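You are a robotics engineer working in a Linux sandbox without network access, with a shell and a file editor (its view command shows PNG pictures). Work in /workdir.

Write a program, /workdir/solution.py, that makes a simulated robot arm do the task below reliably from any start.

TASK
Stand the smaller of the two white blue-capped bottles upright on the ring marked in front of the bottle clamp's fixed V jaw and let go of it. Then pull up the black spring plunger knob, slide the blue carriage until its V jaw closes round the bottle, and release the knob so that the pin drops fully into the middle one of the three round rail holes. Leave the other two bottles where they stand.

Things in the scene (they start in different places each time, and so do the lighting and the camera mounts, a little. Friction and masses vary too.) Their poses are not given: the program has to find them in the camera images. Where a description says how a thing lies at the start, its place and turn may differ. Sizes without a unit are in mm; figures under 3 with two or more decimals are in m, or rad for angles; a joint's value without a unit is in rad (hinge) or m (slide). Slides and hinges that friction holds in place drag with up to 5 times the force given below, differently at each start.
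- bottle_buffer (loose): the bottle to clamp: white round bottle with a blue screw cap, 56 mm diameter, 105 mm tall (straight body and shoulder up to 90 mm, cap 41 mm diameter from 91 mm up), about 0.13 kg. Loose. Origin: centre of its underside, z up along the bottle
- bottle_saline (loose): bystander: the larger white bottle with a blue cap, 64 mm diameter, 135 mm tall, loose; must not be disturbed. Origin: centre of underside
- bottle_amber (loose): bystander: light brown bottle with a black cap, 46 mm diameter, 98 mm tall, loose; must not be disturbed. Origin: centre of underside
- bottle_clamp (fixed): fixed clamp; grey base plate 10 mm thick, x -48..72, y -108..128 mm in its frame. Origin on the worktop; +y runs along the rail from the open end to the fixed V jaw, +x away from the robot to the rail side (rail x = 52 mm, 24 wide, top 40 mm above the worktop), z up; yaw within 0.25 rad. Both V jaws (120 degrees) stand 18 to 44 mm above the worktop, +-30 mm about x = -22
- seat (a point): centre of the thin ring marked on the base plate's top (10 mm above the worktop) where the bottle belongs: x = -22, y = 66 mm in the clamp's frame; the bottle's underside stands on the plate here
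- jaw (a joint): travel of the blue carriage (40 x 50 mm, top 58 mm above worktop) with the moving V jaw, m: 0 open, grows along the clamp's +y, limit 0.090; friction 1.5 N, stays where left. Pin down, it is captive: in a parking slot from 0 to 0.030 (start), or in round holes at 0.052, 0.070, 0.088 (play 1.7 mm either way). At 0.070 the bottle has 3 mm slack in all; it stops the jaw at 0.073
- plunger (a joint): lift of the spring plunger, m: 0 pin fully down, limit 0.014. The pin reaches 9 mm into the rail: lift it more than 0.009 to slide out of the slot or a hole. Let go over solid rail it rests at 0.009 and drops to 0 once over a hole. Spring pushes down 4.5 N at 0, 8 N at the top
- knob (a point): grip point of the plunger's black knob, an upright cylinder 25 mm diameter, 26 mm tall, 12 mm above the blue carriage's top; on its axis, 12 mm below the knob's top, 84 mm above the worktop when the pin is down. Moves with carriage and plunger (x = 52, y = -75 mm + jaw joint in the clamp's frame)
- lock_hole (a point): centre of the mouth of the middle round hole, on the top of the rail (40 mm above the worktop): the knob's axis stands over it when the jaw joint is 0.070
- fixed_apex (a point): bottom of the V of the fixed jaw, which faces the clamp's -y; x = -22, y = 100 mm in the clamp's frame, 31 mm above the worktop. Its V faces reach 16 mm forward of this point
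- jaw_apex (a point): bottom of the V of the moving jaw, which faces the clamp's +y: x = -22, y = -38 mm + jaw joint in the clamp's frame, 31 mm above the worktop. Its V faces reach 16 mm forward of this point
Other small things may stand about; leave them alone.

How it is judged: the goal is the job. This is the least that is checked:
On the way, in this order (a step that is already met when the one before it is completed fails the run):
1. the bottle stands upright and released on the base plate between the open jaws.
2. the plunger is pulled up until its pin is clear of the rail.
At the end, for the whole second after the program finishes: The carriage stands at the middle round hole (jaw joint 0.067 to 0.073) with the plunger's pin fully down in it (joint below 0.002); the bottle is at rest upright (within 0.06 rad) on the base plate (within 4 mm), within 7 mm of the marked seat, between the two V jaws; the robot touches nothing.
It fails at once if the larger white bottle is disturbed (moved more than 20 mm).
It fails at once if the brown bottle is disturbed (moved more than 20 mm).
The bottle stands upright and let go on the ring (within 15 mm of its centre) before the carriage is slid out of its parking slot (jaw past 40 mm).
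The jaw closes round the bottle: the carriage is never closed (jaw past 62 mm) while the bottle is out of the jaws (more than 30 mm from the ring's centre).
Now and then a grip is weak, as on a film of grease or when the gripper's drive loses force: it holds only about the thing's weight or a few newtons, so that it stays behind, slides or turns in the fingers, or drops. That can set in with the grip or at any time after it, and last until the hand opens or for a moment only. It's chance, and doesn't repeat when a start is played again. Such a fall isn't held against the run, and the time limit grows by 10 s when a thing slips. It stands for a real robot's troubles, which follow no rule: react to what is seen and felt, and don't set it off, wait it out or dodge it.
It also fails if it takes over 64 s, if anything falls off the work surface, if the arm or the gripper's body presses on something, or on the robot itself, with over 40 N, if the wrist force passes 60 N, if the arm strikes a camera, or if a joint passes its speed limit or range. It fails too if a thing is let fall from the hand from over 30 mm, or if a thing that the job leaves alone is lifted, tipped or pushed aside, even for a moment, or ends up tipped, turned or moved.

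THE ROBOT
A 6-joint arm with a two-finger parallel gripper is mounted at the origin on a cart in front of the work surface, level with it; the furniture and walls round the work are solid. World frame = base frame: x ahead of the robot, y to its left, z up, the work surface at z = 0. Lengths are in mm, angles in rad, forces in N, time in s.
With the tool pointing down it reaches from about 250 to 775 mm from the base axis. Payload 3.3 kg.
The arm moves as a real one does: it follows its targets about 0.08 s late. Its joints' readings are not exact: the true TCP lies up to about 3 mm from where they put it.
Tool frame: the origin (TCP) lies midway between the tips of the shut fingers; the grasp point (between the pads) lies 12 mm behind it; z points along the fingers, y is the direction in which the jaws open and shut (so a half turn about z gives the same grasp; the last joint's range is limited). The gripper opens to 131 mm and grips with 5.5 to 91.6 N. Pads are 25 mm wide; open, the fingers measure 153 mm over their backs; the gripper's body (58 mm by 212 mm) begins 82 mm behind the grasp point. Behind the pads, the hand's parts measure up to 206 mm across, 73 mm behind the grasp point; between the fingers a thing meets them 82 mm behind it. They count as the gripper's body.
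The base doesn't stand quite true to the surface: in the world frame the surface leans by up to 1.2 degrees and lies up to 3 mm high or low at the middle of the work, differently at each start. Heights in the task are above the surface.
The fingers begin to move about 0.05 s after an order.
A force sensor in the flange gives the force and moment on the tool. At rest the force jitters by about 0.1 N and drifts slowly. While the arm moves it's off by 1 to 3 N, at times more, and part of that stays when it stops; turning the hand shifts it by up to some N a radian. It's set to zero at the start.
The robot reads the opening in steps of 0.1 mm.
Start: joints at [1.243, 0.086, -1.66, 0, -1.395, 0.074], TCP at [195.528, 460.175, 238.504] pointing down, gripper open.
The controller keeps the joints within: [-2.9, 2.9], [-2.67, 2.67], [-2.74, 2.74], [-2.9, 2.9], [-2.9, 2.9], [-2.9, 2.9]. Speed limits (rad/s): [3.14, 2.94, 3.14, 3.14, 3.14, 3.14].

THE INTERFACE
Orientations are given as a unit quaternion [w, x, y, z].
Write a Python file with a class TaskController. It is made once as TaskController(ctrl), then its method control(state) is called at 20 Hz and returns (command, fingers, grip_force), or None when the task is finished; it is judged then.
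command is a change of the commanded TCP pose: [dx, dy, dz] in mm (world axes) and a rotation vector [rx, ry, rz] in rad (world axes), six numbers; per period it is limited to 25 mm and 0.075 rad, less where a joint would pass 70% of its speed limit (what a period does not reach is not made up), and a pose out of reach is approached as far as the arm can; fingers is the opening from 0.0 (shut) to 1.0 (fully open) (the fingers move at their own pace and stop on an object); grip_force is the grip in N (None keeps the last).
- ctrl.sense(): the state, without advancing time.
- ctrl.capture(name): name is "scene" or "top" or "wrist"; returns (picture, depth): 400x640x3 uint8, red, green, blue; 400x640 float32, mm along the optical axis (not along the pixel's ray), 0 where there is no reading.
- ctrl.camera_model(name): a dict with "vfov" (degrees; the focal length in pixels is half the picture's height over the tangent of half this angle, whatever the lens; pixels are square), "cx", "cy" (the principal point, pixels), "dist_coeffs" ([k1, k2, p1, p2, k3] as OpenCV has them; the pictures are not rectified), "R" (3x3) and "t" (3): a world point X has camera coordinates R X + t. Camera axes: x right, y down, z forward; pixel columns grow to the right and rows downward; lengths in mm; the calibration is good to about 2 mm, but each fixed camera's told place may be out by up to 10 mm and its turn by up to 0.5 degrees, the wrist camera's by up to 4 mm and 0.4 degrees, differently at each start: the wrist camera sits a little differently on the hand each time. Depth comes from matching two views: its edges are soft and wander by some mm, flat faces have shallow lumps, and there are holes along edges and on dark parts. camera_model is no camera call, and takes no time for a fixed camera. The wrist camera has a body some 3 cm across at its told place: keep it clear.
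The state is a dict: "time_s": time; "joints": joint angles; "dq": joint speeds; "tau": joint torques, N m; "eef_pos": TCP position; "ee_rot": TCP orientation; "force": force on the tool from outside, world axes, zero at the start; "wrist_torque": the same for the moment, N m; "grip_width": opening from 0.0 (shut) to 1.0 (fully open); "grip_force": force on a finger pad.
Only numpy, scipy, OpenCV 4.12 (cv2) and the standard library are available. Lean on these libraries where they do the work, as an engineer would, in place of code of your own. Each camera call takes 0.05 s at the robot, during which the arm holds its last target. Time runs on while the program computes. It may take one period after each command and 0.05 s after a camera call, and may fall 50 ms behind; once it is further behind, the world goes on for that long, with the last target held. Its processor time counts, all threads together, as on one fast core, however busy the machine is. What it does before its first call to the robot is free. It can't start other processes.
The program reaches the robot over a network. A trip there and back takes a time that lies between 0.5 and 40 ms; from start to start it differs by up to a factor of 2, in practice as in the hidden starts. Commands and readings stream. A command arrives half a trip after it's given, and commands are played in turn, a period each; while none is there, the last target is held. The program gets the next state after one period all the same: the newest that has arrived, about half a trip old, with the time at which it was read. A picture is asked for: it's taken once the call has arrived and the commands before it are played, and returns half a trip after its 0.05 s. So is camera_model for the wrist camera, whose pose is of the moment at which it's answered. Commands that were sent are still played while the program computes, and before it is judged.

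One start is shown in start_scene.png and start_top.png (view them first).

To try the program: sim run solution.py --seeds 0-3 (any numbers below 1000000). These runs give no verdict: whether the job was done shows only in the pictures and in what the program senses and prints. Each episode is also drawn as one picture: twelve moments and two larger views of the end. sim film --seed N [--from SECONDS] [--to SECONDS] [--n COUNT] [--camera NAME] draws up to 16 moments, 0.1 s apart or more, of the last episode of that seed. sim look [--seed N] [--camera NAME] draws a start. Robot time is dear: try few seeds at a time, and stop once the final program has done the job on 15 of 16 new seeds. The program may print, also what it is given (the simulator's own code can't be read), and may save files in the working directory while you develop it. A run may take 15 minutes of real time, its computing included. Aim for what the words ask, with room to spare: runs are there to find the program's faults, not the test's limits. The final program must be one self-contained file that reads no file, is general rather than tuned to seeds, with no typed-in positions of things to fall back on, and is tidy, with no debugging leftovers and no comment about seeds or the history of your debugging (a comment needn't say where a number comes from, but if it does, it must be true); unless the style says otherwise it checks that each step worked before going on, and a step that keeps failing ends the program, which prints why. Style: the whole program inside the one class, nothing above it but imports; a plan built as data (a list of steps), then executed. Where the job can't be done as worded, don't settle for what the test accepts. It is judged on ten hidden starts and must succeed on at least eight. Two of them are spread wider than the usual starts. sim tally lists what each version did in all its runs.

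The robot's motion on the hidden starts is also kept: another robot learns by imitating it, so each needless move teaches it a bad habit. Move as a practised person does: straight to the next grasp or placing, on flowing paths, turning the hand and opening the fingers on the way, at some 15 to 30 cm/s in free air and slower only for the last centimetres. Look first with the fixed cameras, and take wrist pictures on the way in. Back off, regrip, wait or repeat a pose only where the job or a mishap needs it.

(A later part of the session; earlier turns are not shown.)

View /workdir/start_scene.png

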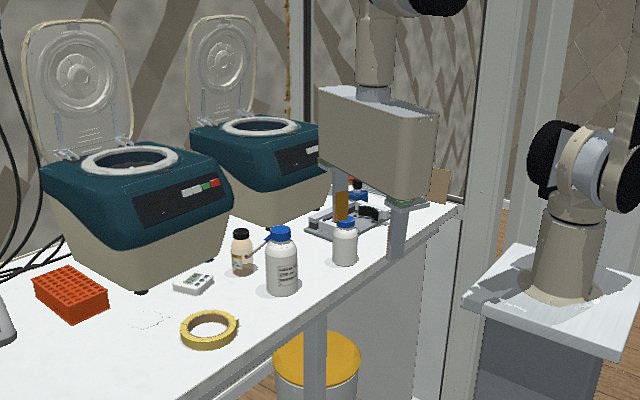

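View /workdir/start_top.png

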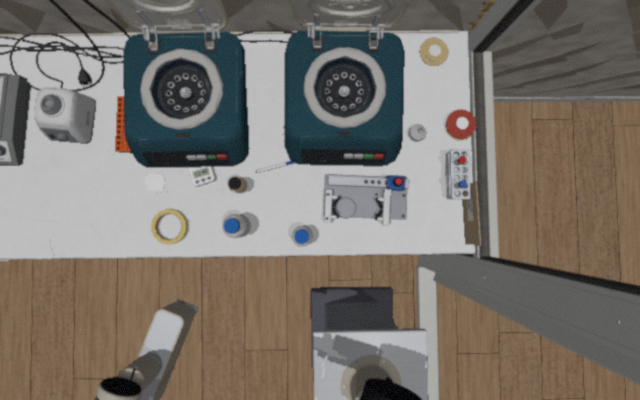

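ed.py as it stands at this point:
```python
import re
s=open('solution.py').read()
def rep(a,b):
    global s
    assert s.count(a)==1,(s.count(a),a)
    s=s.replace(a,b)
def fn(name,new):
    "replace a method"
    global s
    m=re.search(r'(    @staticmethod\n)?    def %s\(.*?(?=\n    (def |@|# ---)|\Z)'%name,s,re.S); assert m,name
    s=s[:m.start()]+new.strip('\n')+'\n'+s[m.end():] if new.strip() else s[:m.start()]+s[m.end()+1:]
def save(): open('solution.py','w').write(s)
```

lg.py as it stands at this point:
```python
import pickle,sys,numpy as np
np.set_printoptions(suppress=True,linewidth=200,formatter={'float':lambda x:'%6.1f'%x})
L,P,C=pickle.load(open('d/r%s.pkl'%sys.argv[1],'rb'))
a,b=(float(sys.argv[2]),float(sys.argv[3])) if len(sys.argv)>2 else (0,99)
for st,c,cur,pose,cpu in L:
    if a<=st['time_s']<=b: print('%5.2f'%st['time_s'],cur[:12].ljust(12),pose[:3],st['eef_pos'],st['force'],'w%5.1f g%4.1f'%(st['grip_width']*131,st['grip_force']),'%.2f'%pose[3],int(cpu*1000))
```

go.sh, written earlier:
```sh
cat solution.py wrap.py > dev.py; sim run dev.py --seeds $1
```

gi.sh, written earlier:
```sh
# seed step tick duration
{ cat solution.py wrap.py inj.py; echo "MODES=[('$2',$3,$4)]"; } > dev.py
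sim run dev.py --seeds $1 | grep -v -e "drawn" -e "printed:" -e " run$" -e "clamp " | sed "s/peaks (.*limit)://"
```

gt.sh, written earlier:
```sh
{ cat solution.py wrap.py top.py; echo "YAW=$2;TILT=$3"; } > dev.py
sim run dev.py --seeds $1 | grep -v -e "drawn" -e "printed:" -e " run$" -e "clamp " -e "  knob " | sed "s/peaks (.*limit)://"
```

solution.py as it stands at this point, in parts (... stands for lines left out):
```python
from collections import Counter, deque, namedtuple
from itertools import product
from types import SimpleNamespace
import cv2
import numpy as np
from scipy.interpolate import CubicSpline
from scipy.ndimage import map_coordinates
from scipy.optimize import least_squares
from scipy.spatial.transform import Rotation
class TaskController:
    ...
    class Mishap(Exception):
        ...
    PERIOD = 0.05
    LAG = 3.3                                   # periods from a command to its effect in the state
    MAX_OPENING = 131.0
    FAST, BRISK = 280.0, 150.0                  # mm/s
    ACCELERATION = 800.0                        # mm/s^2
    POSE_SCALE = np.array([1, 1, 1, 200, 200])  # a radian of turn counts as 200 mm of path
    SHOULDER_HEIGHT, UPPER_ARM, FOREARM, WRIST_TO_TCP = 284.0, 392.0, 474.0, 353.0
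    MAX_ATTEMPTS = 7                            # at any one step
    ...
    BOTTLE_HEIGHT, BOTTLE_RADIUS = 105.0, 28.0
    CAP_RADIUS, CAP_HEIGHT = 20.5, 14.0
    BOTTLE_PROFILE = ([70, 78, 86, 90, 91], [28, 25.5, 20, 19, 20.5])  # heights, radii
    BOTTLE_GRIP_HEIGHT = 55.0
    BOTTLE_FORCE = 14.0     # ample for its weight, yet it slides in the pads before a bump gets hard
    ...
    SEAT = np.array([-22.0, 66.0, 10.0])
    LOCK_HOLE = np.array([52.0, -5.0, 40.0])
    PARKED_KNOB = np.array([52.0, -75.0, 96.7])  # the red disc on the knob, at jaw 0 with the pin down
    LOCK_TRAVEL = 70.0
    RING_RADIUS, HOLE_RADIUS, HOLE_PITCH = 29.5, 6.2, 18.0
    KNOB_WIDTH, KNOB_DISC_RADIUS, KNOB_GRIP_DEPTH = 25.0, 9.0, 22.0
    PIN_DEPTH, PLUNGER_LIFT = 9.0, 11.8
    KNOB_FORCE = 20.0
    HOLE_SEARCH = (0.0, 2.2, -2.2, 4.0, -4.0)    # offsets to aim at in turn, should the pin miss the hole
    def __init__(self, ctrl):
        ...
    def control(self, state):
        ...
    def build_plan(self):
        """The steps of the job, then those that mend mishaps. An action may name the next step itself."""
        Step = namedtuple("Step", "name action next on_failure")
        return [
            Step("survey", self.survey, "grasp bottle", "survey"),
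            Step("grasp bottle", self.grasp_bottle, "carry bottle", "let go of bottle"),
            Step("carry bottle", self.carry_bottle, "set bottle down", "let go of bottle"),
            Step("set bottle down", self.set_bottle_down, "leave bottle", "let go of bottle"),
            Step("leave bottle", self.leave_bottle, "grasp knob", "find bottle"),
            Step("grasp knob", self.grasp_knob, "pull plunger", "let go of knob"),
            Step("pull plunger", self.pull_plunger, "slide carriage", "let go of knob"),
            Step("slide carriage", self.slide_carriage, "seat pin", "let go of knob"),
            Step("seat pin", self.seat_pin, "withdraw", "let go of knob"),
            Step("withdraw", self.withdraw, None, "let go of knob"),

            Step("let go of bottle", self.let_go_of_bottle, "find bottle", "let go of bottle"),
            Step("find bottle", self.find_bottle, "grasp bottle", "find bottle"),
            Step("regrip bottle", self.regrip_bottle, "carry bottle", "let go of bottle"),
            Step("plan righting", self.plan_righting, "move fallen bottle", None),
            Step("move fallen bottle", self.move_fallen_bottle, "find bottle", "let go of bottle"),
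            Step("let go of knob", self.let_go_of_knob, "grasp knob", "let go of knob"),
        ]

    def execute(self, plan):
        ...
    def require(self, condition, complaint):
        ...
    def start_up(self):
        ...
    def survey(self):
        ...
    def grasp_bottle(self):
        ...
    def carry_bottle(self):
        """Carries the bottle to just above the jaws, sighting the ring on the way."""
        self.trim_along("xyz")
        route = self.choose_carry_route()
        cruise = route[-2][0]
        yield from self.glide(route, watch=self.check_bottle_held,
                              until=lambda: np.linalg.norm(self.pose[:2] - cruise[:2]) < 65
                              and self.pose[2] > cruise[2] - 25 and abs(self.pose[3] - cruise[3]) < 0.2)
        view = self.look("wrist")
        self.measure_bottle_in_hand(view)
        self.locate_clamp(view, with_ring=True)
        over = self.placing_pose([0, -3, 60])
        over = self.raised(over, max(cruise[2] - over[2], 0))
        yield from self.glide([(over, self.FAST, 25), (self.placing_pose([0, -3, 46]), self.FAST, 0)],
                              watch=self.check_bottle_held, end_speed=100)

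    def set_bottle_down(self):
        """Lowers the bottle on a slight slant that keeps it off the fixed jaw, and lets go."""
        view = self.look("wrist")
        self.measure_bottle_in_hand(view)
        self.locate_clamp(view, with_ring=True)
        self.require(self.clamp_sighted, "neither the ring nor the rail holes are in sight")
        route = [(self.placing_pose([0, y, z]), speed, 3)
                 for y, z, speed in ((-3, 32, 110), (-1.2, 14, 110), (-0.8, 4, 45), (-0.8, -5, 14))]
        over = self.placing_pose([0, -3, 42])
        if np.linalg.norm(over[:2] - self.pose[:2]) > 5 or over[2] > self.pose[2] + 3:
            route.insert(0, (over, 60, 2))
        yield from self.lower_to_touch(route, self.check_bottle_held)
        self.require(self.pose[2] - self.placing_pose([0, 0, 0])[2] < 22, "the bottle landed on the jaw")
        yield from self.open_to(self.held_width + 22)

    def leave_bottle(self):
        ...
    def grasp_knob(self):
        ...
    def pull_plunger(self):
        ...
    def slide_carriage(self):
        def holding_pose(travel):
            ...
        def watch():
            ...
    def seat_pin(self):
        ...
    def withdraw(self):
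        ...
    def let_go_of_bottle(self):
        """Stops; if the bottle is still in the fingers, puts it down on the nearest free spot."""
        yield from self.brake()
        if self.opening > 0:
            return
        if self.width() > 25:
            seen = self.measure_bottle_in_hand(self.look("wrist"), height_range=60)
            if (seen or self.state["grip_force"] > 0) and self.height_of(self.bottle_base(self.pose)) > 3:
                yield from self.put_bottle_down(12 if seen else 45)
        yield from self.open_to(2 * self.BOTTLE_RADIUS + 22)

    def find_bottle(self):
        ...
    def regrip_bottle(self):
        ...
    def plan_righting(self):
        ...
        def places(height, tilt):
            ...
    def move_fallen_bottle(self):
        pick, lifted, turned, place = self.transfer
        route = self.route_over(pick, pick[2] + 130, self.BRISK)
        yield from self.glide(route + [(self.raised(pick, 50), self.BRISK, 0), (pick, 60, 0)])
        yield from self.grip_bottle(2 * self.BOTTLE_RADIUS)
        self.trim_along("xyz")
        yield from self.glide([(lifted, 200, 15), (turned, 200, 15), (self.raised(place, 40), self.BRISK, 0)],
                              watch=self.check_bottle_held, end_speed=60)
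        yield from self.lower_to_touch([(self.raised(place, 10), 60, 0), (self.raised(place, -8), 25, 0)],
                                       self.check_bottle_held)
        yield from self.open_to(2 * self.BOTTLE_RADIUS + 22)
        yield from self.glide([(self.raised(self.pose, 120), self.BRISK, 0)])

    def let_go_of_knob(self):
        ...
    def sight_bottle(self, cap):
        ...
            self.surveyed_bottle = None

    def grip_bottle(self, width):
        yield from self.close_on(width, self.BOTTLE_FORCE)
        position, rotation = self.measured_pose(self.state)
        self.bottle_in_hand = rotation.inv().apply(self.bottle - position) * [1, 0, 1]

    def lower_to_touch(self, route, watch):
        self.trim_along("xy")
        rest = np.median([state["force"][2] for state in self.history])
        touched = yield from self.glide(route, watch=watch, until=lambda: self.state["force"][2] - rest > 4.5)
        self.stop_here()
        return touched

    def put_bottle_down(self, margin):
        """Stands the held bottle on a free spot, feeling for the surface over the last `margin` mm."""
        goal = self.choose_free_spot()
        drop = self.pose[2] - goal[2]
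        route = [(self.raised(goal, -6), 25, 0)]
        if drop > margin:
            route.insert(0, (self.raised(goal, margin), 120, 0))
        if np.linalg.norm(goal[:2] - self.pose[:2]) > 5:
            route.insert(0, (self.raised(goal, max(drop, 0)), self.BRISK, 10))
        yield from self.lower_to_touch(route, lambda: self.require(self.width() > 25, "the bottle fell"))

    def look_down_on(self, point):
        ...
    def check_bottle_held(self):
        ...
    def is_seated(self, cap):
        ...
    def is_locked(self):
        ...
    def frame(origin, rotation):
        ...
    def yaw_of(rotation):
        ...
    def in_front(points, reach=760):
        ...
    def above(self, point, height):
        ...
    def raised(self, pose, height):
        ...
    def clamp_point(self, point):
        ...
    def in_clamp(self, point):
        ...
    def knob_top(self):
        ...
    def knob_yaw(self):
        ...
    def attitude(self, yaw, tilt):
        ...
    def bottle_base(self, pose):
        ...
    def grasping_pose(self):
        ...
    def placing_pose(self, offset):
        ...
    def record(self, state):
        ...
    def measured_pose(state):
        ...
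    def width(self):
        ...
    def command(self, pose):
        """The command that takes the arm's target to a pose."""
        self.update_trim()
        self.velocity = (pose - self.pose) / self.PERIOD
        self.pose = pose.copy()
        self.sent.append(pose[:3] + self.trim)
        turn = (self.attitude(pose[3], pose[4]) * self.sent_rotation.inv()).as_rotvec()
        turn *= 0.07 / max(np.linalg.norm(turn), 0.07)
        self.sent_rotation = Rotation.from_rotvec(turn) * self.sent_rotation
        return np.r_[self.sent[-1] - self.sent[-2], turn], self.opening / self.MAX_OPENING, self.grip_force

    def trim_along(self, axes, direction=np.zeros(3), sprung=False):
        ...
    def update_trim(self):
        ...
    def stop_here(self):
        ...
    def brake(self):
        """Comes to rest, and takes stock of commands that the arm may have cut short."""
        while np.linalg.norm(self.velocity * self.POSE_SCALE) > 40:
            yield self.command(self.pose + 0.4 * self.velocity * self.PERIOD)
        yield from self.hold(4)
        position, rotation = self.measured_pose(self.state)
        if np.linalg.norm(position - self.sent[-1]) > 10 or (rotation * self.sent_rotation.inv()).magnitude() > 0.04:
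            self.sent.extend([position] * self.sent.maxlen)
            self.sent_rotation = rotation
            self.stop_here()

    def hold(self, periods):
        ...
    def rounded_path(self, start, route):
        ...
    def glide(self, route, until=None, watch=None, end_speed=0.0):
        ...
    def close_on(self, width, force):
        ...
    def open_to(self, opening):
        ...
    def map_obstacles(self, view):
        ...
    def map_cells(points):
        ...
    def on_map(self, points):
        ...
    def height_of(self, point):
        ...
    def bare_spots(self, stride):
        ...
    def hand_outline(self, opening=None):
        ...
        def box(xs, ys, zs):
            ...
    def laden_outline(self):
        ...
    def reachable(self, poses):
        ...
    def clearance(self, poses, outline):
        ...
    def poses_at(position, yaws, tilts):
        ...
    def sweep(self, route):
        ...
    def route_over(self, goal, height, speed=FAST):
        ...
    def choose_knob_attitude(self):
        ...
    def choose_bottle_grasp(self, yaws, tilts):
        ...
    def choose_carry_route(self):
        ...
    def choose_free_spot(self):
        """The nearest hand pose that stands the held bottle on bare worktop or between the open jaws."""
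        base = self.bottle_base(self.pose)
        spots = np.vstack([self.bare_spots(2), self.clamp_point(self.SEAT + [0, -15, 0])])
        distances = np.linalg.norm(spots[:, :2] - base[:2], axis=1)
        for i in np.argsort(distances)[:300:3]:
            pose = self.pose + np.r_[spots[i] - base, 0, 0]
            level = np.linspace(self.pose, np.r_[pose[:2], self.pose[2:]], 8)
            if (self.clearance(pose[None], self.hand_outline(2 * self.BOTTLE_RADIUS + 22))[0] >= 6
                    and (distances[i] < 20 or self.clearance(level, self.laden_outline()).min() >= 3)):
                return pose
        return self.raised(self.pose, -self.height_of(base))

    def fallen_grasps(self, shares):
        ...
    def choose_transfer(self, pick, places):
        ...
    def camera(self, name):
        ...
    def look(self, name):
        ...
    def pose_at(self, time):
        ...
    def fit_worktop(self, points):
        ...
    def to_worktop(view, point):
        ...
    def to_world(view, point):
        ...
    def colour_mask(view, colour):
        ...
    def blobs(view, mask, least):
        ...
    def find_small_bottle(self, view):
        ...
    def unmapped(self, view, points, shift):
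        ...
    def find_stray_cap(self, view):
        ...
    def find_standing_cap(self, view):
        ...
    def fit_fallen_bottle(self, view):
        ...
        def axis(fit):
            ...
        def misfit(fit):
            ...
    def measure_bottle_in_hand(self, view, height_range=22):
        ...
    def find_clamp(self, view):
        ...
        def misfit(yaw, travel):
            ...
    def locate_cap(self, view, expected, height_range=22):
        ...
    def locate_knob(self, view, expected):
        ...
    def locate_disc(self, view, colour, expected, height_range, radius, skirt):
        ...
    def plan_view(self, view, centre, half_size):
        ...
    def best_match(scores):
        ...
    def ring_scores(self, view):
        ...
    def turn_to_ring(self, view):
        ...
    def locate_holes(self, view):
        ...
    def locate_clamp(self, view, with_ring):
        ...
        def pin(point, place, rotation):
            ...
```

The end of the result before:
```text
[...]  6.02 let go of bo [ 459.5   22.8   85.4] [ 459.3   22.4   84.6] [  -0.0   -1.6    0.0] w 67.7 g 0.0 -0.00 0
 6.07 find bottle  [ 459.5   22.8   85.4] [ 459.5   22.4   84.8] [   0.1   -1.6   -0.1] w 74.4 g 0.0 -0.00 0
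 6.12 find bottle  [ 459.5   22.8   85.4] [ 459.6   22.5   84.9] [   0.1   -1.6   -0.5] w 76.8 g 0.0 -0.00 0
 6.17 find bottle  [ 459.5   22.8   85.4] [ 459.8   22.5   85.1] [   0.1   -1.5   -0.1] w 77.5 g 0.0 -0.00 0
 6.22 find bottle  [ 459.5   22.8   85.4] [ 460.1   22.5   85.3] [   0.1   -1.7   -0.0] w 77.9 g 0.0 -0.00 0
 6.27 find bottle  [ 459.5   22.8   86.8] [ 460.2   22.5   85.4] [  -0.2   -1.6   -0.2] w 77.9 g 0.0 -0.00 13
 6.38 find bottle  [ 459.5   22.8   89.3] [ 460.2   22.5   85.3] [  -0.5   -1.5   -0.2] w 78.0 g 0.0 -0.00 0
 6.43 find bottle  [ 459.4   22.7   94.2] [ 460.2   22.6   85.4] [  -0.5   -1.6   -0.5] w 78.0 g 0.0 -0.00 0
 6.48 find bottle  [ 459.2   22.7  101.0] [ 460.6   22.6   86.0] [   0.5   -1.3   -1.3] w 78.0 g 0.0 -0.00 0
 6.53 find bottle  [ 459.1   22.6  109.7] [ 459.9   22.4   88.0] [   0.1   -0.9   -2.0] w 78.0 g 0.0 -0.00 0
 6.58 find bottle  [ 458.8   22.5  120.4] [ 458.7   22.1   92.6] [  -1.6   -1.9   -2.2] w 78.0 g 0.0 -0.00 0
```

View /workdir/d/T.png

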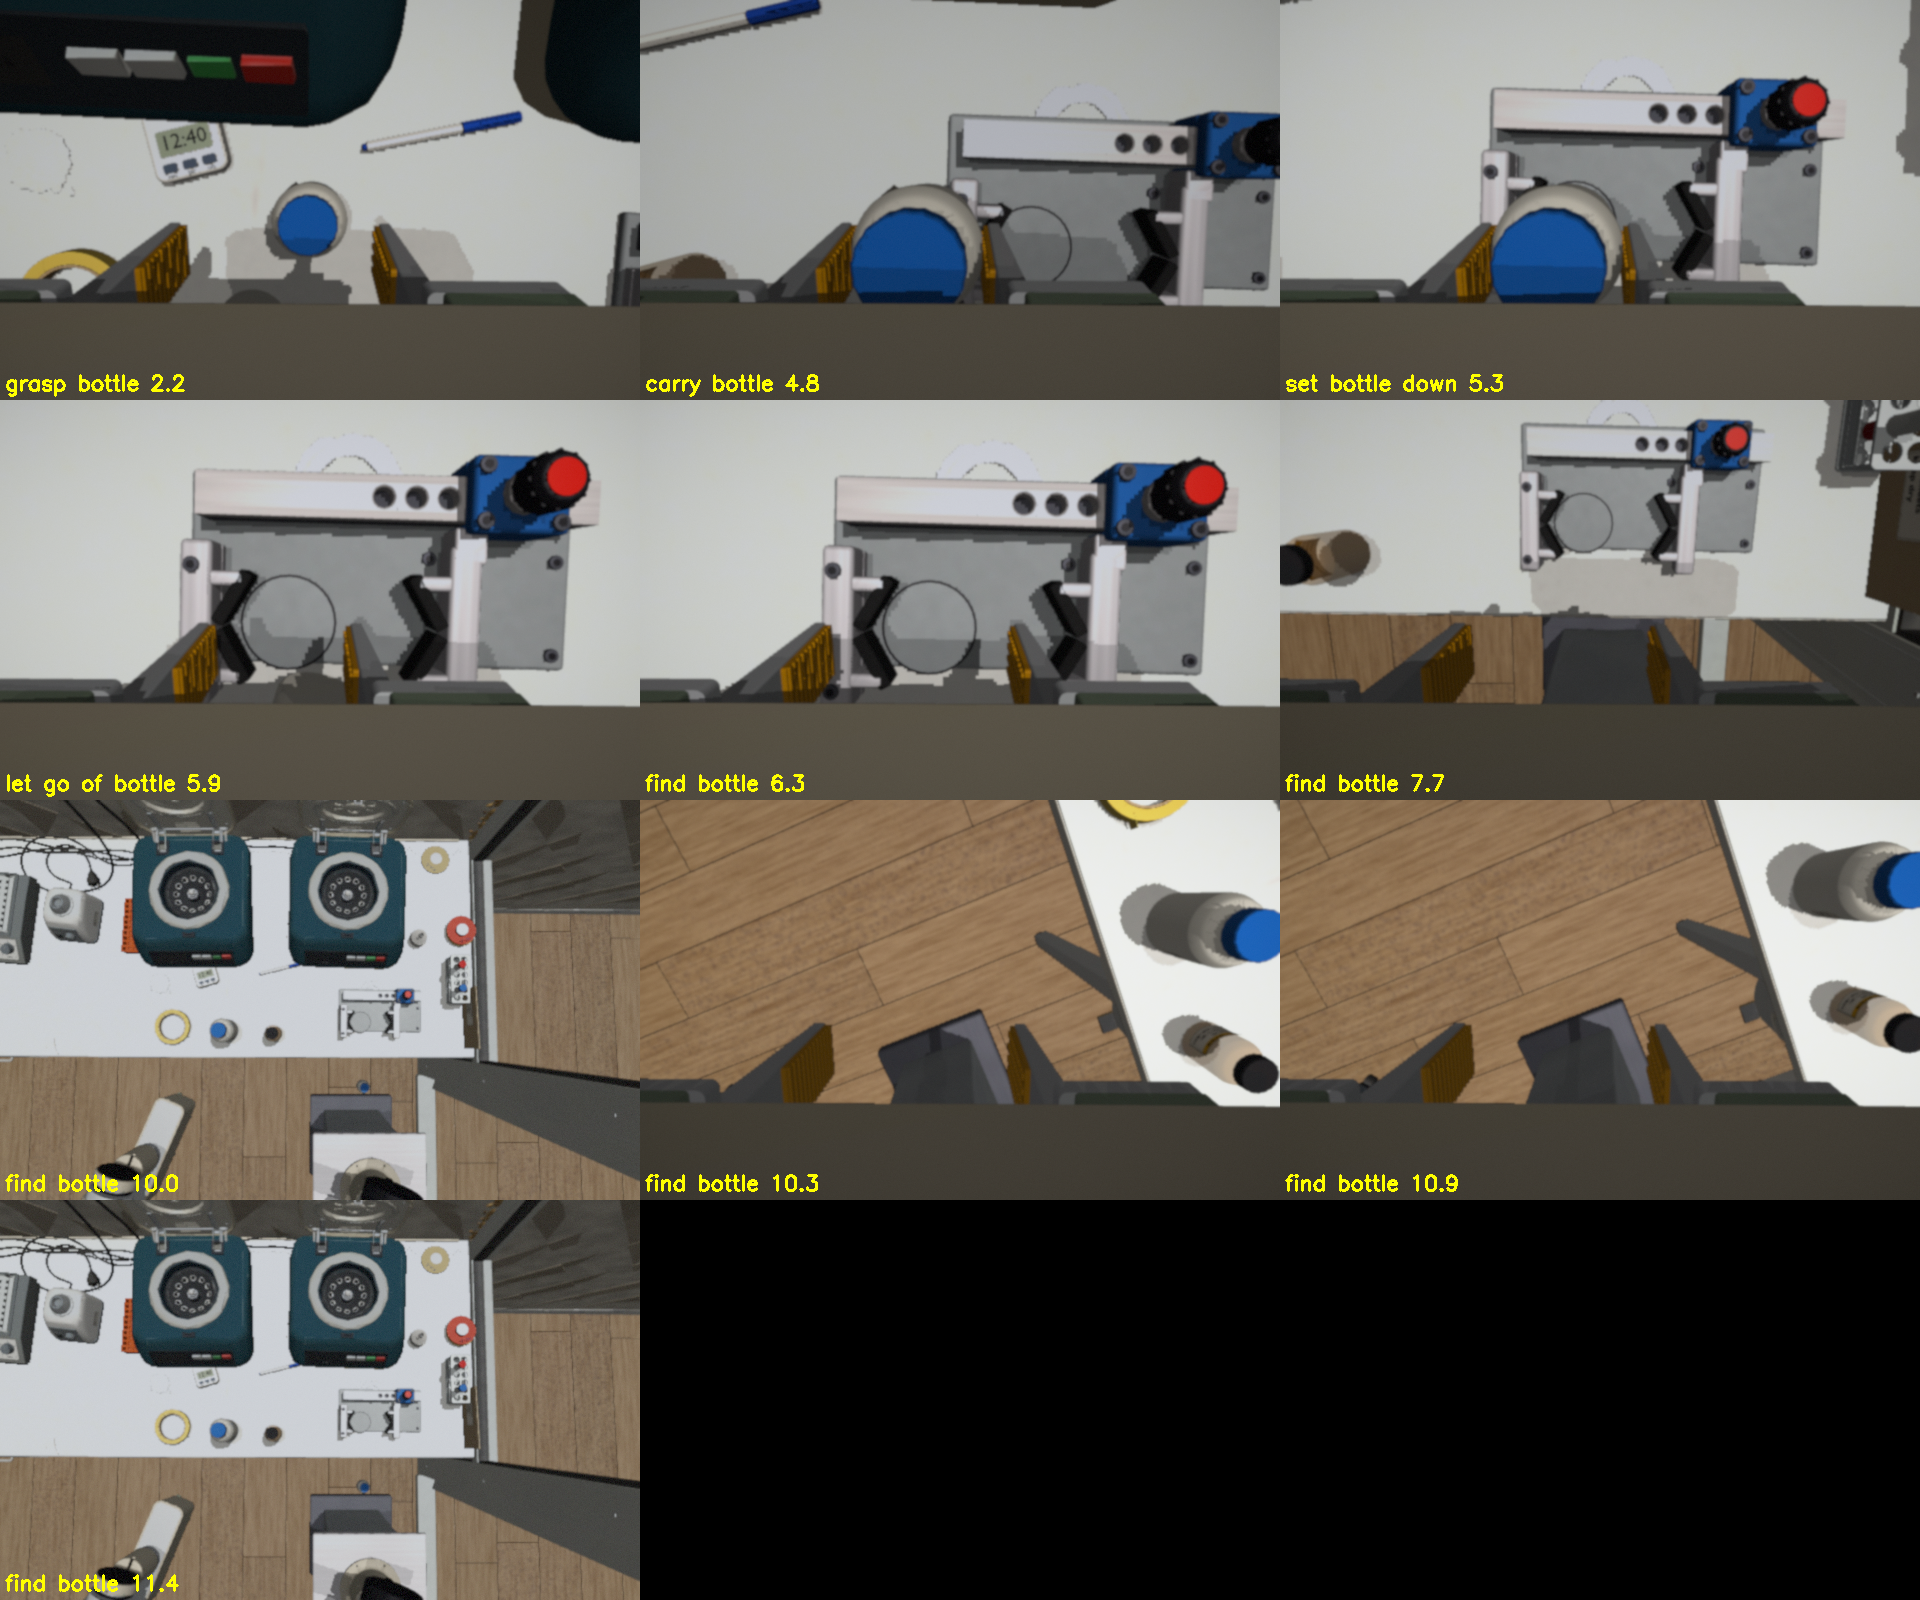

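```bash
cd /workdir; cat > e12.py <<'E'
from ed import *
rep("""            if (seen or self.state["grip_force"] > 0) and self.height_of(self.bottle_base(self.pose)) > 3:
""","""            if seen or self.state["grip_force"] > 0:
""")
rep("""        drop = self.pose[2] - goal[2]
""","""        drop = self.pose[2] - goal[2]
        if drop < 3:
            return
""")
rep("self.raised(goal, max(drop, 0))","self.raised(goal, drop)")
rep("""        base = self.bottle_base(self.pose)
        spots = np.vstack(""","""        base = self.bottle_base(self.pose)
        offset = self.in_clamp(base) - self.SEAT
        if np.linalg.norm(offset[:2]) < 8 and offset[2] < 28:   # already down between the jaws
            return self.raised(self.pose, -offset[2])
        spots = np.vstack(""")
fn('lower_to_touch','''
    def lower_to_touch(self, route, watch):
        self.trim_along("xy")
        rest = np.median([state["force"][2] for state in self.history])
        yield from self.glide(route, watch=watch, until=lambda: self.state["force"][2] - rest > 4.5)
        self.stop_here()
''')
save()
E
python3 e12.py; sh gi.sh 34 "set bottle down" 5 1; sim run solution.py --seeds 100-107 | grep -v -e printed: -e drawn | sed "s/peaks (.*limit)://"
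```

```text
seed 34: ran (12.67 s, 0.24 s of it while the program computed)
   {'wrist_N': 52.33, 'joint_speed': 0.25}
      tag 503_302
      grasp gap 21 h 55 [1.26 0.  ] knob 0.00 0.24 yaw 0.060 [ 570. -142.   92.]
      route [[509.0, 307.0, 123.0], [501.0, 143.0, 123.0], [492.0, -20.0, 124.0], [492.0, -20.0, 64.0]] [0.06 0.  ]
      INJECT set bottle down 5 1 5.38
    5.5 s, set bottle down: the grip has gone weak
      seat err [ 0.1 -2.5 -0.1]
      seat err [ 0.2 -2.6 -0.1]
      knob leave bottle True 14.6 -0.2
      knob pull plunger True 17.1 10.0
      knob withdraw True 69.7 -0.3
    Done after 11.3 s: jaw 69.7 mm, plunger -0.3 mm
      F {'let go of bottle': 59, 'slide carriage': 13} cpu [22, 30, 214]
seed 100: ran (12.57 s, 0.19 s of it while the program computed)
   {'wrist_N': 21.64, 'joint_speed': 0.19}
    Done after 11.3 s: jaw 69.1 mm, plunger -0.2 mm
seed 101: ran (13.29 s, 0.24 s of it while the program computed)
   {'wrist_N': 16.72, 'joint_speed': 0.26}
    Done after 12.0 s: jaw 69.6 mm, plunger -0.4 mm
seed 102: ran (12.37 s, 0.25 s of it while the program computed)
   {'wrist_N': 21.02, 'joint_speed': 0.18}
    Done after 11.1 s: jaw 70.2 mm, plunger -0.4 mm
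seed 103: ran (15.75 s, 0.23 s of it while the program computed)
   {'wrist_N': 27.05, 'joint_speed': 0.22}
    3.6 s, carry bottle: the bottle slipped
    Done after 14.4 s: jaw 69.3 mm, plunger 0.0 mm
seed 104: ran (14.11 s, 0.21 s of it while the program computed)
   {'wrist_N': 16.9, 'joint_speed': 0.17}
    3.3 s, carry bottle: the grip has gone weak
    Done after 12.8 s: jaw 69.2 mm, plunger -0.1 mm
seed 105: ran (12.41 s, 0.21 s of it while the program computed)
   {'wrist_N': 20.09, 'joint_speed': 0.18}
    Done after 11.1 s: jaw 69.5 mm, plunger -0.5 mm
seed 106: ran (13.03 s, 0.23 s of it while the program computed)
   {'wrist_N': 17.36, 'joint_speed': 0.24}
    Done after 11.7 s: jaw 70.2 mm, plunger 0.1 mm
seed 107: ran (13.44 s, 0.19 s of it while the program computed)
   {'wrist_N': 28.15, 'joint_speed': 0.19}
    Done after 12.1 s: jaw 69.5 mm, plunger -0.1 mm
8 run
```

```bash
cd /workdir; python3 lg.py 503_302 5.2 6.4 | cut -c1-120; sim film --seed 103 --from 3.2 --to 7.7 --n 16 --camera wrist
```

```text
 5.22 set bottle d [ 484.7  -17.3   96.8] [ 484.8  -16.2  109.1] [  -0.0    0.5   -2.4] w 54.2 g14.0 0.06 0
 5.28 set bottle d [ 485.2  -17.2   91.8] [ 484.4  -16.2  106.1] [  -0.4    0.3   -0.9] w 54.2 g14.0 0.06 0
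 5.33 set bottle d [ 485.1  -16.7   86.5] [ 485.3  -16.2  101.8] [   0.8    0.2   -0.2] w 54.2 g14.0 0.06 0
 5.38 set bottle d [ 485.1  -16.1   81.1] [ 485.8  -16.1   96.4] [   0.4    0.7   -0.4] w 54.2 g14.0 0.06 0
 5.42 set bottle d [ 485.0  -15.6   75.9] [ 485.6  -16.1   90.5] [   1.0   -0.1    0.1] w 54.2 g14.0 0.06 0
 5.47 let go of bo [ 484.9  -15.4   73.8] [ 484.9  -16.2   84.7] [   0.8   -0.0    0.2] w 55.4 g 0.0 0.06 0
 5.53 let go of bo [ 484.9  -15.3   73.0] [ 484.2  -16.3   79.3] [  -0.5   -9.5    2.1] w 53.4 g 0.9 0.06 0
 5.58 let go of bo [ 484.9  -15.3   73.0] [ 484.4  -16.2   76.3] [  -4.6   11.3   57.8] w 51.1 g22.3 0.06 0
 5.62 let go of bo [ 484.9  -15.3   73.0] [ 484.6  -16.2   75.8] [  -8.0    9.5   53.5] w 51.5 g20.4 0.06 0
 5.67 let go of bo [ 484.9  -15.3   73.0] [ 484.6  -16.2   75.8] [  -8.8    8.8   51.1] w 51.5 g20.2 0.06 0
 5.72 let go of bo [ 484.9  -15.3   73.0] [ 484.6  -16.2   75.8] [  -9.0    8.9   51.0] w 51.5 g20.2 0.06 0
 5.78 let go of bo [ 484.9  -15.3   73.0] [ 484.7  -16.2   75.8] [  -9.2    8.3   51.1] w 51.5 g20.2 0.06 17
 5.89 let go of bo [ 484.9  -15.3   73.0] [ 484.7  -16.2   75.8] [  -8.7    8.0   50.9] w 51.5 g20.1 0.06 0
 5.94 let go of bo [ 484.9  -15.3   73.0] [ 485.0  -16.2   75.0] [  -1.1    0.7   -0.4] w 54.1 g 0.0 0.06 0
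 5.99 let go of bo [ 484.9  -15.3   73.0] [ 485.3  -16.2   74.0] [   1.1    1.1    1.1] w 62.5 g 0.0 0.06 0
 6.04 find bottle  [ 484.9  -15.3   73.0] [ 484.8  -16.2   73.2] [  -0.0    0.7    0.1] w 72.0 g 0.0 0.06 0
 6.09 find bottle  [ 484.9  -15.3   73.0] [ 484.5  -16.3   72.7] [   0.1    0.7   -0.7] w 75.9 g 0.0 0.06 0
 6.14 find bottle  [ 484.9  -15.3   73.0] [ 484.4  -16.2   72.7] [   0.3    0.4   -0.5] w 77.3 g 0.0 0.06 0
 6.19 find bottle  [ 484.9  -15.3   73.0] [ 484.4  -16.0   72.7] [   0.4    0.6   -0.0] w 77.8 g 0.0 0.06 0
 6.24 leave bottle [ 485.0  -15.3   74.4] [ 484.5  -15.7   72.7] [   0.1    0.7    0.1] w 77.9 g 0.0 0.06 17
 6.36 leave bottle [ 485.0  -15.3   77.0] [ 484.5  -15.0   72.7] [  -0.0    0.3   -0.2] w 78.0 g 0.0 0.06 0
picture: /workdir/pics/part_2_103.png
```

```bash
cd /workdir; cat > e13.py <<'E'
from ed import *
rep("""        while np.linalg.norm(self.velocity * self.POSE_SCALE) > 40:""","""        if self.velocity[2] < -20:      # coasting on would wedge the fingers on what they have lost
            self.stop_here()
            self.pose[2] += 6
        while np.linalg.norm(self.velocity * self.POSE_SCALE) > 40:""")
rep("""        self.sent.append(pose[:3] + self.trim)
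""","""        move = pose[:3] + self.trim - self.sent[-1]
        move *= 22 / max(np.linalg.norm(move), 22)
        self.sent.append(self.sent[-1] + move)
""")
rep("np.r_[self.sent[-1] - self.sent[-2], turn]","np.r_[move, turn]")
rep("takes the arm's target to a pose.","takes the arm's target to a pose, within what one period allows.")
rep("((-3, 32, 110), (-1.2, 14, 110),","((-3, 32, 90), (-1.2, 14, 80),")
rep("end_speed=100)","end_speed=90)")
save()
E
python3 e13.py; sh gi.sh 34 "set bottle down" 5 1;  sh gi.sh 35 "set bottle down" 7 1; sh gi.sh 34 "set bottle down" 2 1
```

View /workdir/pics/part_2_103.png

```text
seed 34: ran (18.16 s, 0.25 s of it while the program computed)
   {'wrist_N': 22.39, 'joint_speed': 0.26}
      tag 506_303
      grasp gap 18 h 55 [1.26 0.  ] knob 0.00 0.16 yaw 0.060 [ 570. -142.   92.]
      route [[509.0, 307.0, 138.0], [500.0, 144.0, 138.0], [491.0, -19.0, 138.0], [491.0, -19.0, 63.0]] [0.06 0.  ]
    3.1 s, carry bottle: the grip has gone weak
      grasp gap 15 h 55 [1.26 0.  ] knob 0.00 0.16 yaw 0.060 [ 573. -139.   96.]
      route [[509.0, 310.0, 139.0], [501.0, 145.0, 139.0], [492.0, -19.0, 140.0], [492.0, -19.0, 65.0]] [0.06 0.  ]
      INJECT set bottle down 5 1 7.67
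    7.8 s, set bottle down: the grip has gone weak
      seat err [ 6.5 -2.8 -0.1]
      grasp gap 13 h 55 [0.06 0.  ] knob 0.00 0.16 yaw 0.068 [ 568. -132.   94.]
      route [[492.0, -15.0, 123.0], [488.0, -14.0, 123.0], [485.0, -12.0, 123.0], [485.0, -12.0, 63.0]] [0.07 0.  ]
      seat err [ 1.3 -0.8 -0.1]
      knob leave bottle True 14.9 -0.2
      knob pull plunger True 15.9 10.2
      knob withdraw True 69.3 -0.2
    Done after 16.8 s: jaw 69.3 mm, plunger -0.2 mm
      F {'let go of bottle': 27, 'set bottle down': 17} cpu [26, 29, 208]
seed 35: ran (13.51 s, 0.26 s of it while the program computed)
   {'wrist_N': 22.97, 'joint_speed': 0.2}
      tag 533_274
      grasp gap 18 h 55 [0.23 0.  ] knob 0.00 0.16 yaw 0.228 [567. -61.  99.]
      route [[535.0, 270.0, 123.0], [498.0, 161.0, 122.0], [462.0, 52.0, 122.0], [461.0, 53.0, 62.0]] [0.23 0.  ]
      INJECT set bottle down 7 1 5.2
    5.3 s, set bottle down: the grip has gone weak
      seat err [-2.1 -2.4  0.7]
      seat err [-2.3 -2.1  0. ]
      knob leave bottle True 3.8 -0.1
      knob pull plunger True 5.1 9.7
      knob withdraw True 69.8 -0.7
    Done after 12.2 s: jaw 69.8 mm, plunger -0.7 mm
      F {'let go of bottle': 25} cpu [23, 30, 203]
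seed 34: ran (17.13 s, 0.19 s of it while the program computed)
   {'wrist_N': 25.32, 'joint_speed': 0.26}
      tag 506_303
      grasp gap 18 h 55 [1.26 0.  ] knob 0.00 0.16 yaw 0.060 [ 570. -142.   92.]
      route [[509.0, 307.0, 138.0], [500.0, 144.0, 138.0], [491.0, -19.0, 138.0], [491.0, -19.0, 63.0]] [0.06 0.  ]
      INJECT set bottle down 2 1 5.33
    5.4 s, set bottle down: the grip has gone weak
      seat err [  0.5 -19.3  -0.2]
      grasp gap 15 h 55 [0.07 0.  ] knob 0.00 0.16 yaw 0.070 [ 568. -132.   94.]
      route [[487.0, -32.0, 124.0], [485.0, -22.0, 123.0], [484.0, -12.0, 123.0], [484.0, -12.0, 63.0]] [0.07 0.  ]
      seat err [ 0.9 -0.8 -0.1]
      knob leave bottle True 14.8 -0.2
      knob pull plunger True 16.4 10.2
      knob withdraw True 69.4 0.2
    Done after 15.8 s: jaw 69.4 mm, plunger 0.2 mm
      F {'set bottle down': 19, 'let go of bottle': 29} cpu [30, 30, 208]
```

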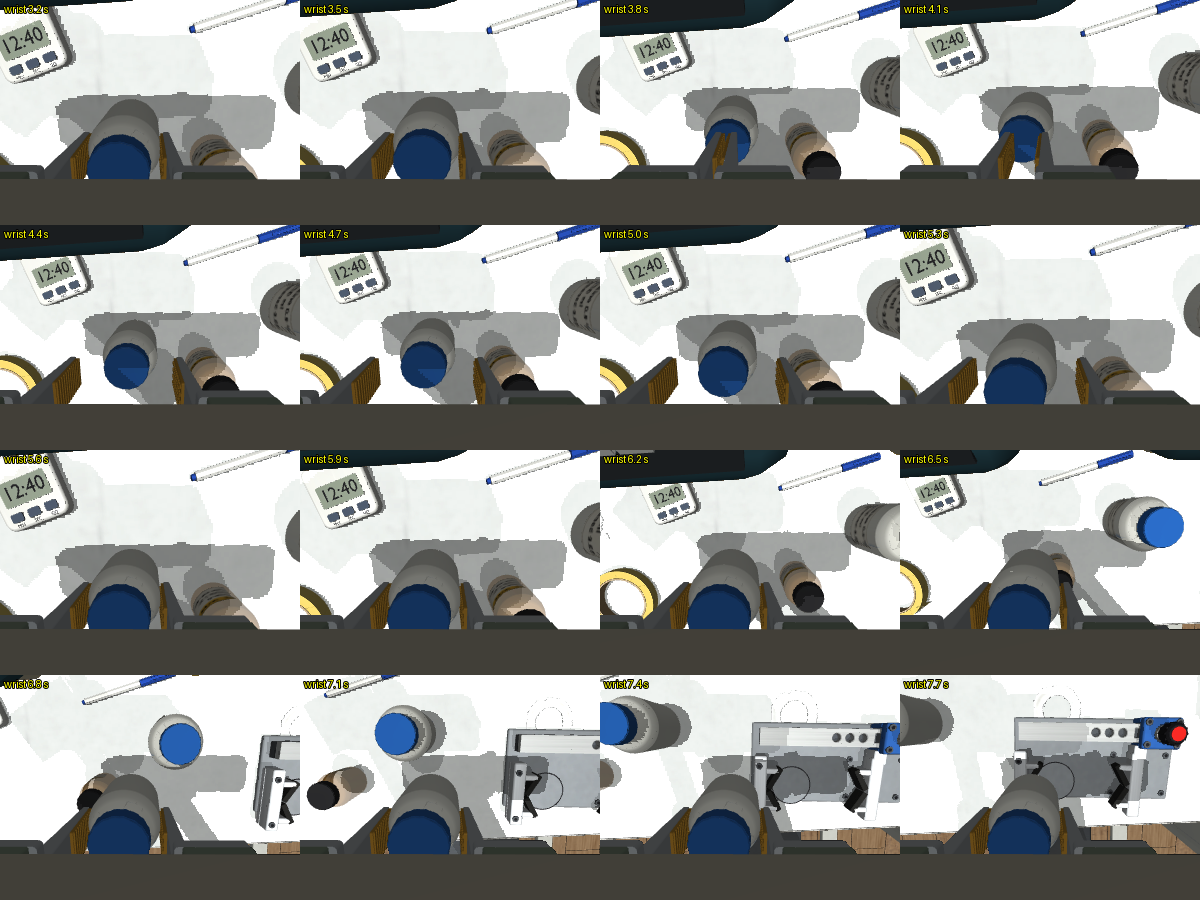

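```bash
cd /workdir; awk 'length>120' solution.py; for n in $(grep -oP '(?<=def )\w+' solution.py | sort -u) $(grep -oP '\b[A-Z][A-Z_]{3,}\b' solution.py | sort -u); do [ $(grep -cw $n solution.py) -lt 2 ] && echo -n "$n "; done; echo; md5sum solution.py; sim run solution.py --seeds 200-215 | grep -v -e printed: -e drawn | sed "s/peaks (.*limit)://"
python3 - <<'E'
import cv2,glob,os,numpy as np
I=[]
for s in range(200,216):
    im=cv2.imread(max(glob.glob(f'pics/film_*_{s}.png'),key=os.path.getmtime))
    a=cv2.resize(np.hstack([im[70:200,80:270],im[520:650,980:1170]]),None,fx=1.6,fy=1.6,interpolation=cv2.INTER_CUBIC);b=cv2.resize(im[675:,:600],(277,208))
    x=np.hstack([a,b]);cv2.putText(x,str(s),(5,20),0,.7,(0,255,255),2);I.append(x)
cv2.imwrite('d/T.png',np.vstack([np.hstack(I[i:i+2]) for i in range(0,16,2)]))
E
```

View /workdir/d/T.png

```text
__init__ control BORDER_REPLICATE CHAIN_APPROX_NONE FILLED INTER_CUBIC INTER_LINEAR INTER_NEAREST MORPH_BLACKHAT MORPH_ELLIPSE MORPH_OPEN RETR_EXTERNAL 
68be6c63ed1cec707140ae910e589d71  solution.py
seed 200: ran (12.37 s, 0.17 s of it while the program computed)
   {'wrist_N': 21.32, 'joint_speed': 0.18}
    Done after 11.1 s: jaw 71.6 mm, plunger -0.4 mm
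seed 201: ran (12.3 s, 0.22 s of it while the program computed)
   {'wrist_N': 27.2, 'joint_speed': 0.2}
    Done after 11.0 s: jaw 69.1 mm, plunger -0.1 mm
seed 202: ran (12.42 s, 0.23 s of it while the program computed)
   {'wrist_N': 24.11, 'joint_speed': 0.2}
    Done after 11.1 s: jaw 69.0 mm, plunger 0.4 mm
seed 203: ran (12.64 s, 0.23 s of it while the program computed)
   {'wrist_N': 26.02, 'joint_speed': 0.19}
    Done after 11.3 s: jaw 69.3 mm, plunger -0.4 mm
seed 204: ran (12.39 s, 0.17 s of it while the program computed)
   {'wrist_N': 23.32, 'joint_speed': 0.35}
    Done after 11.1 s: jaw 69.5 mm, plunger -0.4 mm
seed 205: ran (12.68 s, 0.19 s of it while the program computed)
   {'wrist_N': 25.04, 'joint_speed': 0.34}
    Done after 11.4 s: jaw 69.1 mm, plunger -0.2 mm
seed 206: ran (11.89 s, 0.23 s of it while the program computed)
   {'wrist_N': 18.89, 'joint_speed': 0.19}
    Done after 10.6 s: jaw 69.3 mm, plunger -0.6 mm
seed 207: ran (11.77 s, 0.23 s of it while the program computed)
   {'wrist_N': 19.88, 'joint_speed': 0.29}
    Done after 10.5 s: jaw 69.4 mm, plunger -0.1 mm
seed 208: ran (12.47 s, 0.19 s of it while the program computed)
   {'wrist_N': 20.95, 'joint_speed': 0.19}
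    Done after 11.2 s: jaw 69.2 mm, plunger -0.1 mm
seed 209: ran (13.01 s, 0.21 s of it while the program computed)
   {'wrist_N': 24.77, 'joint_speed': 0.23}
    Done after 11.7 s: jaw 70.1 mm, plunger -0.0 mm
seed 210: ran (13.58 s, 0.21 s of it while the program computed)
   {'wrist_N': 22.1, 'joint_speed': 0.19}
    Done after 12.3 s: jaw 70.0 mm, plunger -0.6 mm
seed 211: ran (13.07 s, 0.23 s of it while the program computed)
   {'wrist_N': 21.66, 'joint_speed': 0.2}
    Done after 11.8 s: jaw 69.6 mm, plunger -0.0 mm
seed 212: ran (12.92 s, 0.19 s of it while the program computed)
   {'wrist_N': 25.97, 'joint_speed': 0.25}
    Done after 11.6 s: jaw 69.7 mm, plunger -0.4 mm
seed 213: ran (13.07 s, 0.23 s of it while the program computed)
   {'wrist_N': 17.25, 'joint_speed': 0.26}
    Done after 11.8 s: jaw 69.2 mm, plunger -0.4 mm
seed 214: ran (13.46 s, 0.23 s of it while the program computed)
   {'wrist_N': 15.62, 'joint_speed': 0.33}
    Done after 12.2 s: jaw 69.3 mm, plunger -0.1 mm
seed 215: ran (12.77 s, 0.22 s of it while the program computed)
   {'wrist_N': 27.32, 'joint_speed': 0.22}
    Done after 11.5 s: jaw 69.5 mm, plunger -0.4 mm
16 run
```

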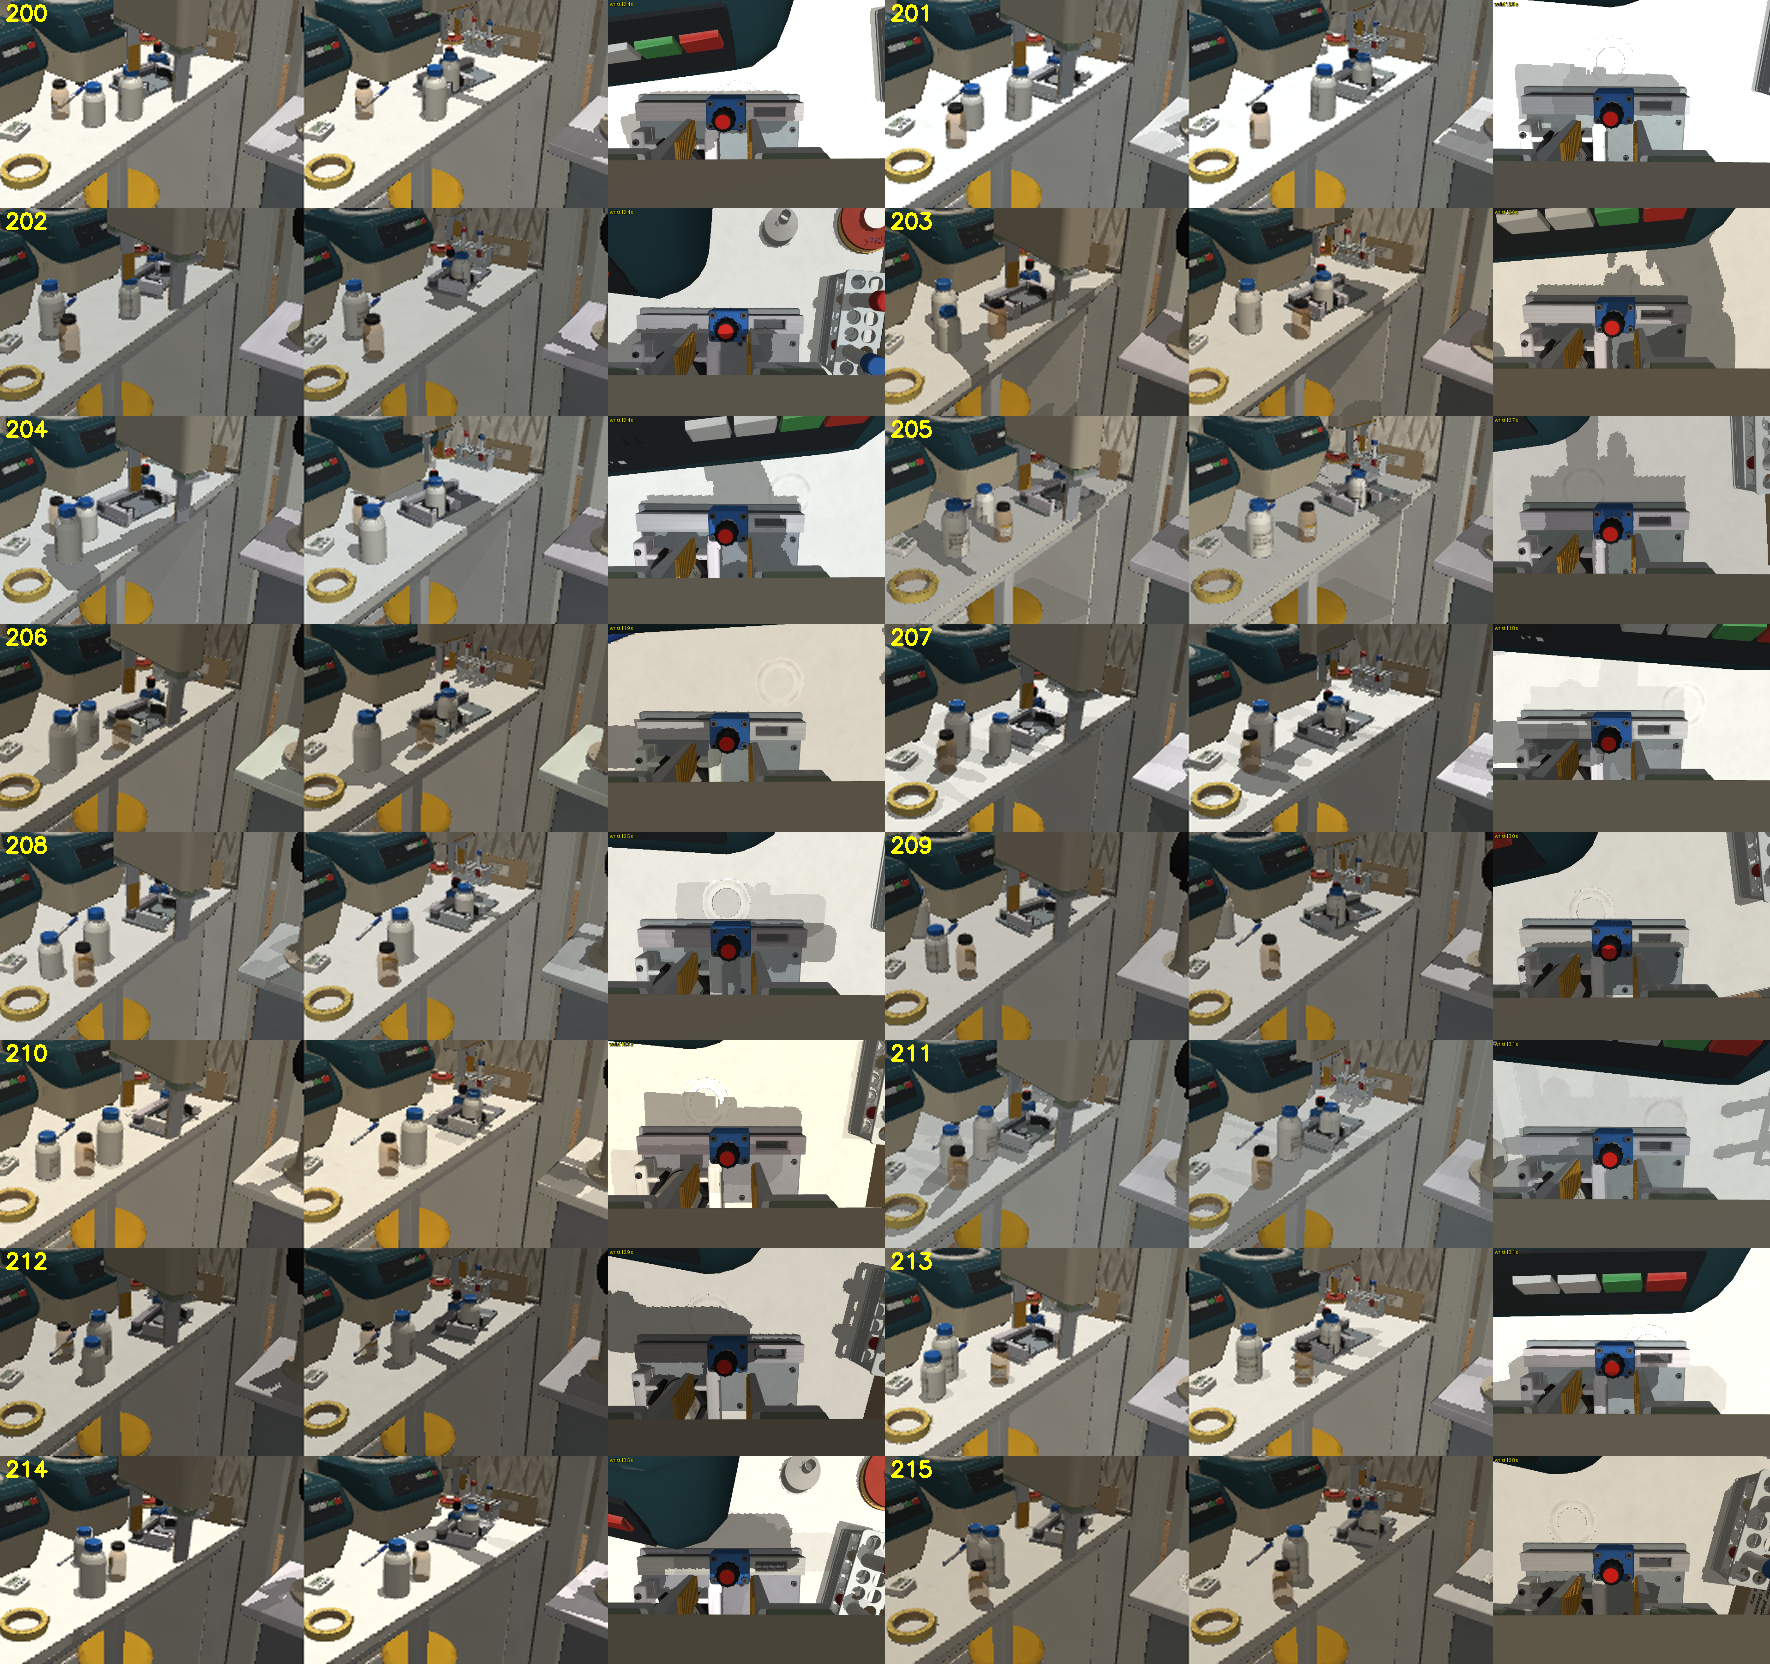

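```bash
cd /workdir; sim tally | tail -60 | cut -c1-200; rm -rf d __pycache__ e[0-9]*.py ed.py dev.py wrap.py inj.py top.py x.py v.py v2.py u.py off.py fake.py lg.py pv.py pk.py probe.py go.sh gi.sh gt.sh o.txt; ls; md5sum solution.py
```

```text
versions 1-20: 43 runs
version 21, dev.py: 1 runs, on seeds 6; peak wrist force 23 N, highest fall 5 mm, largest shift of a thing to be left alone 2 mm
version 22, dev.py: 1 runs, on seeds 4; peak wrist force 24 N, highest fall 6 mm, largest shift of a thing to be left alone 4 mm
version 23, dev.py: 1 runs, on seeds 30; peak wrist force 26 N, highest fall 13 mm, largest shift of a thing to be left alone 0 mm
version 24, dev.py: 1 runs, on seeds 31; peak wrist force 4 N, highest fall 800 mm, largest shift of a thing to be left alone 0 mm
version 25, dev.py: 1 runs, on seeds 32; peak wrist force 20 N, highest fall 0 mm, largest shift of a thing to be left alone 0 mm
version 26, dev.py: 1 runs, on seeds 33; peak wrist force 22 N, highest fall 20 mm, largest shift of a thing to be left alone 0 mm
version 27, dev.py: 1 runs, on seeds 34; peak wrist force 52 N, highest fall 13 mm, largest shift of a thing to be left alone 0 mm
version 28, solution.py: 8 runs, on seeds 100-107; peak wrist force 28 N, highest fall 0 mm, largest shift of a thing to be left alone 0 mm
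version 29, dev.py: 1 runs, on seeds 34; peak wrist force 22 N, highest fall 16 mm, largest shift of a thing to be left alone 0 mm
version 30, dev.py: 1 runs, on seeds 35; peak wrist force 23 N, highest fall 7 mm, largest shift of a thing to be left alone 0 mm
version 31, dev.py: 1 runs, on seeds 34; peak wrist force 25 N, highest fall 24 mm, largest shift of a thing to be left alone 0 mm
version 32, solution.py as it stands: 16 runs, on seeds 200-215; peak wrist force 27 N, highest fall 0 mm, largest shift of a thing to be left alone 0 mm
pics
solution.py
start_scene.png
start_top.png
68be6c63ed1cec707140ae910e589d71  solution.py
```

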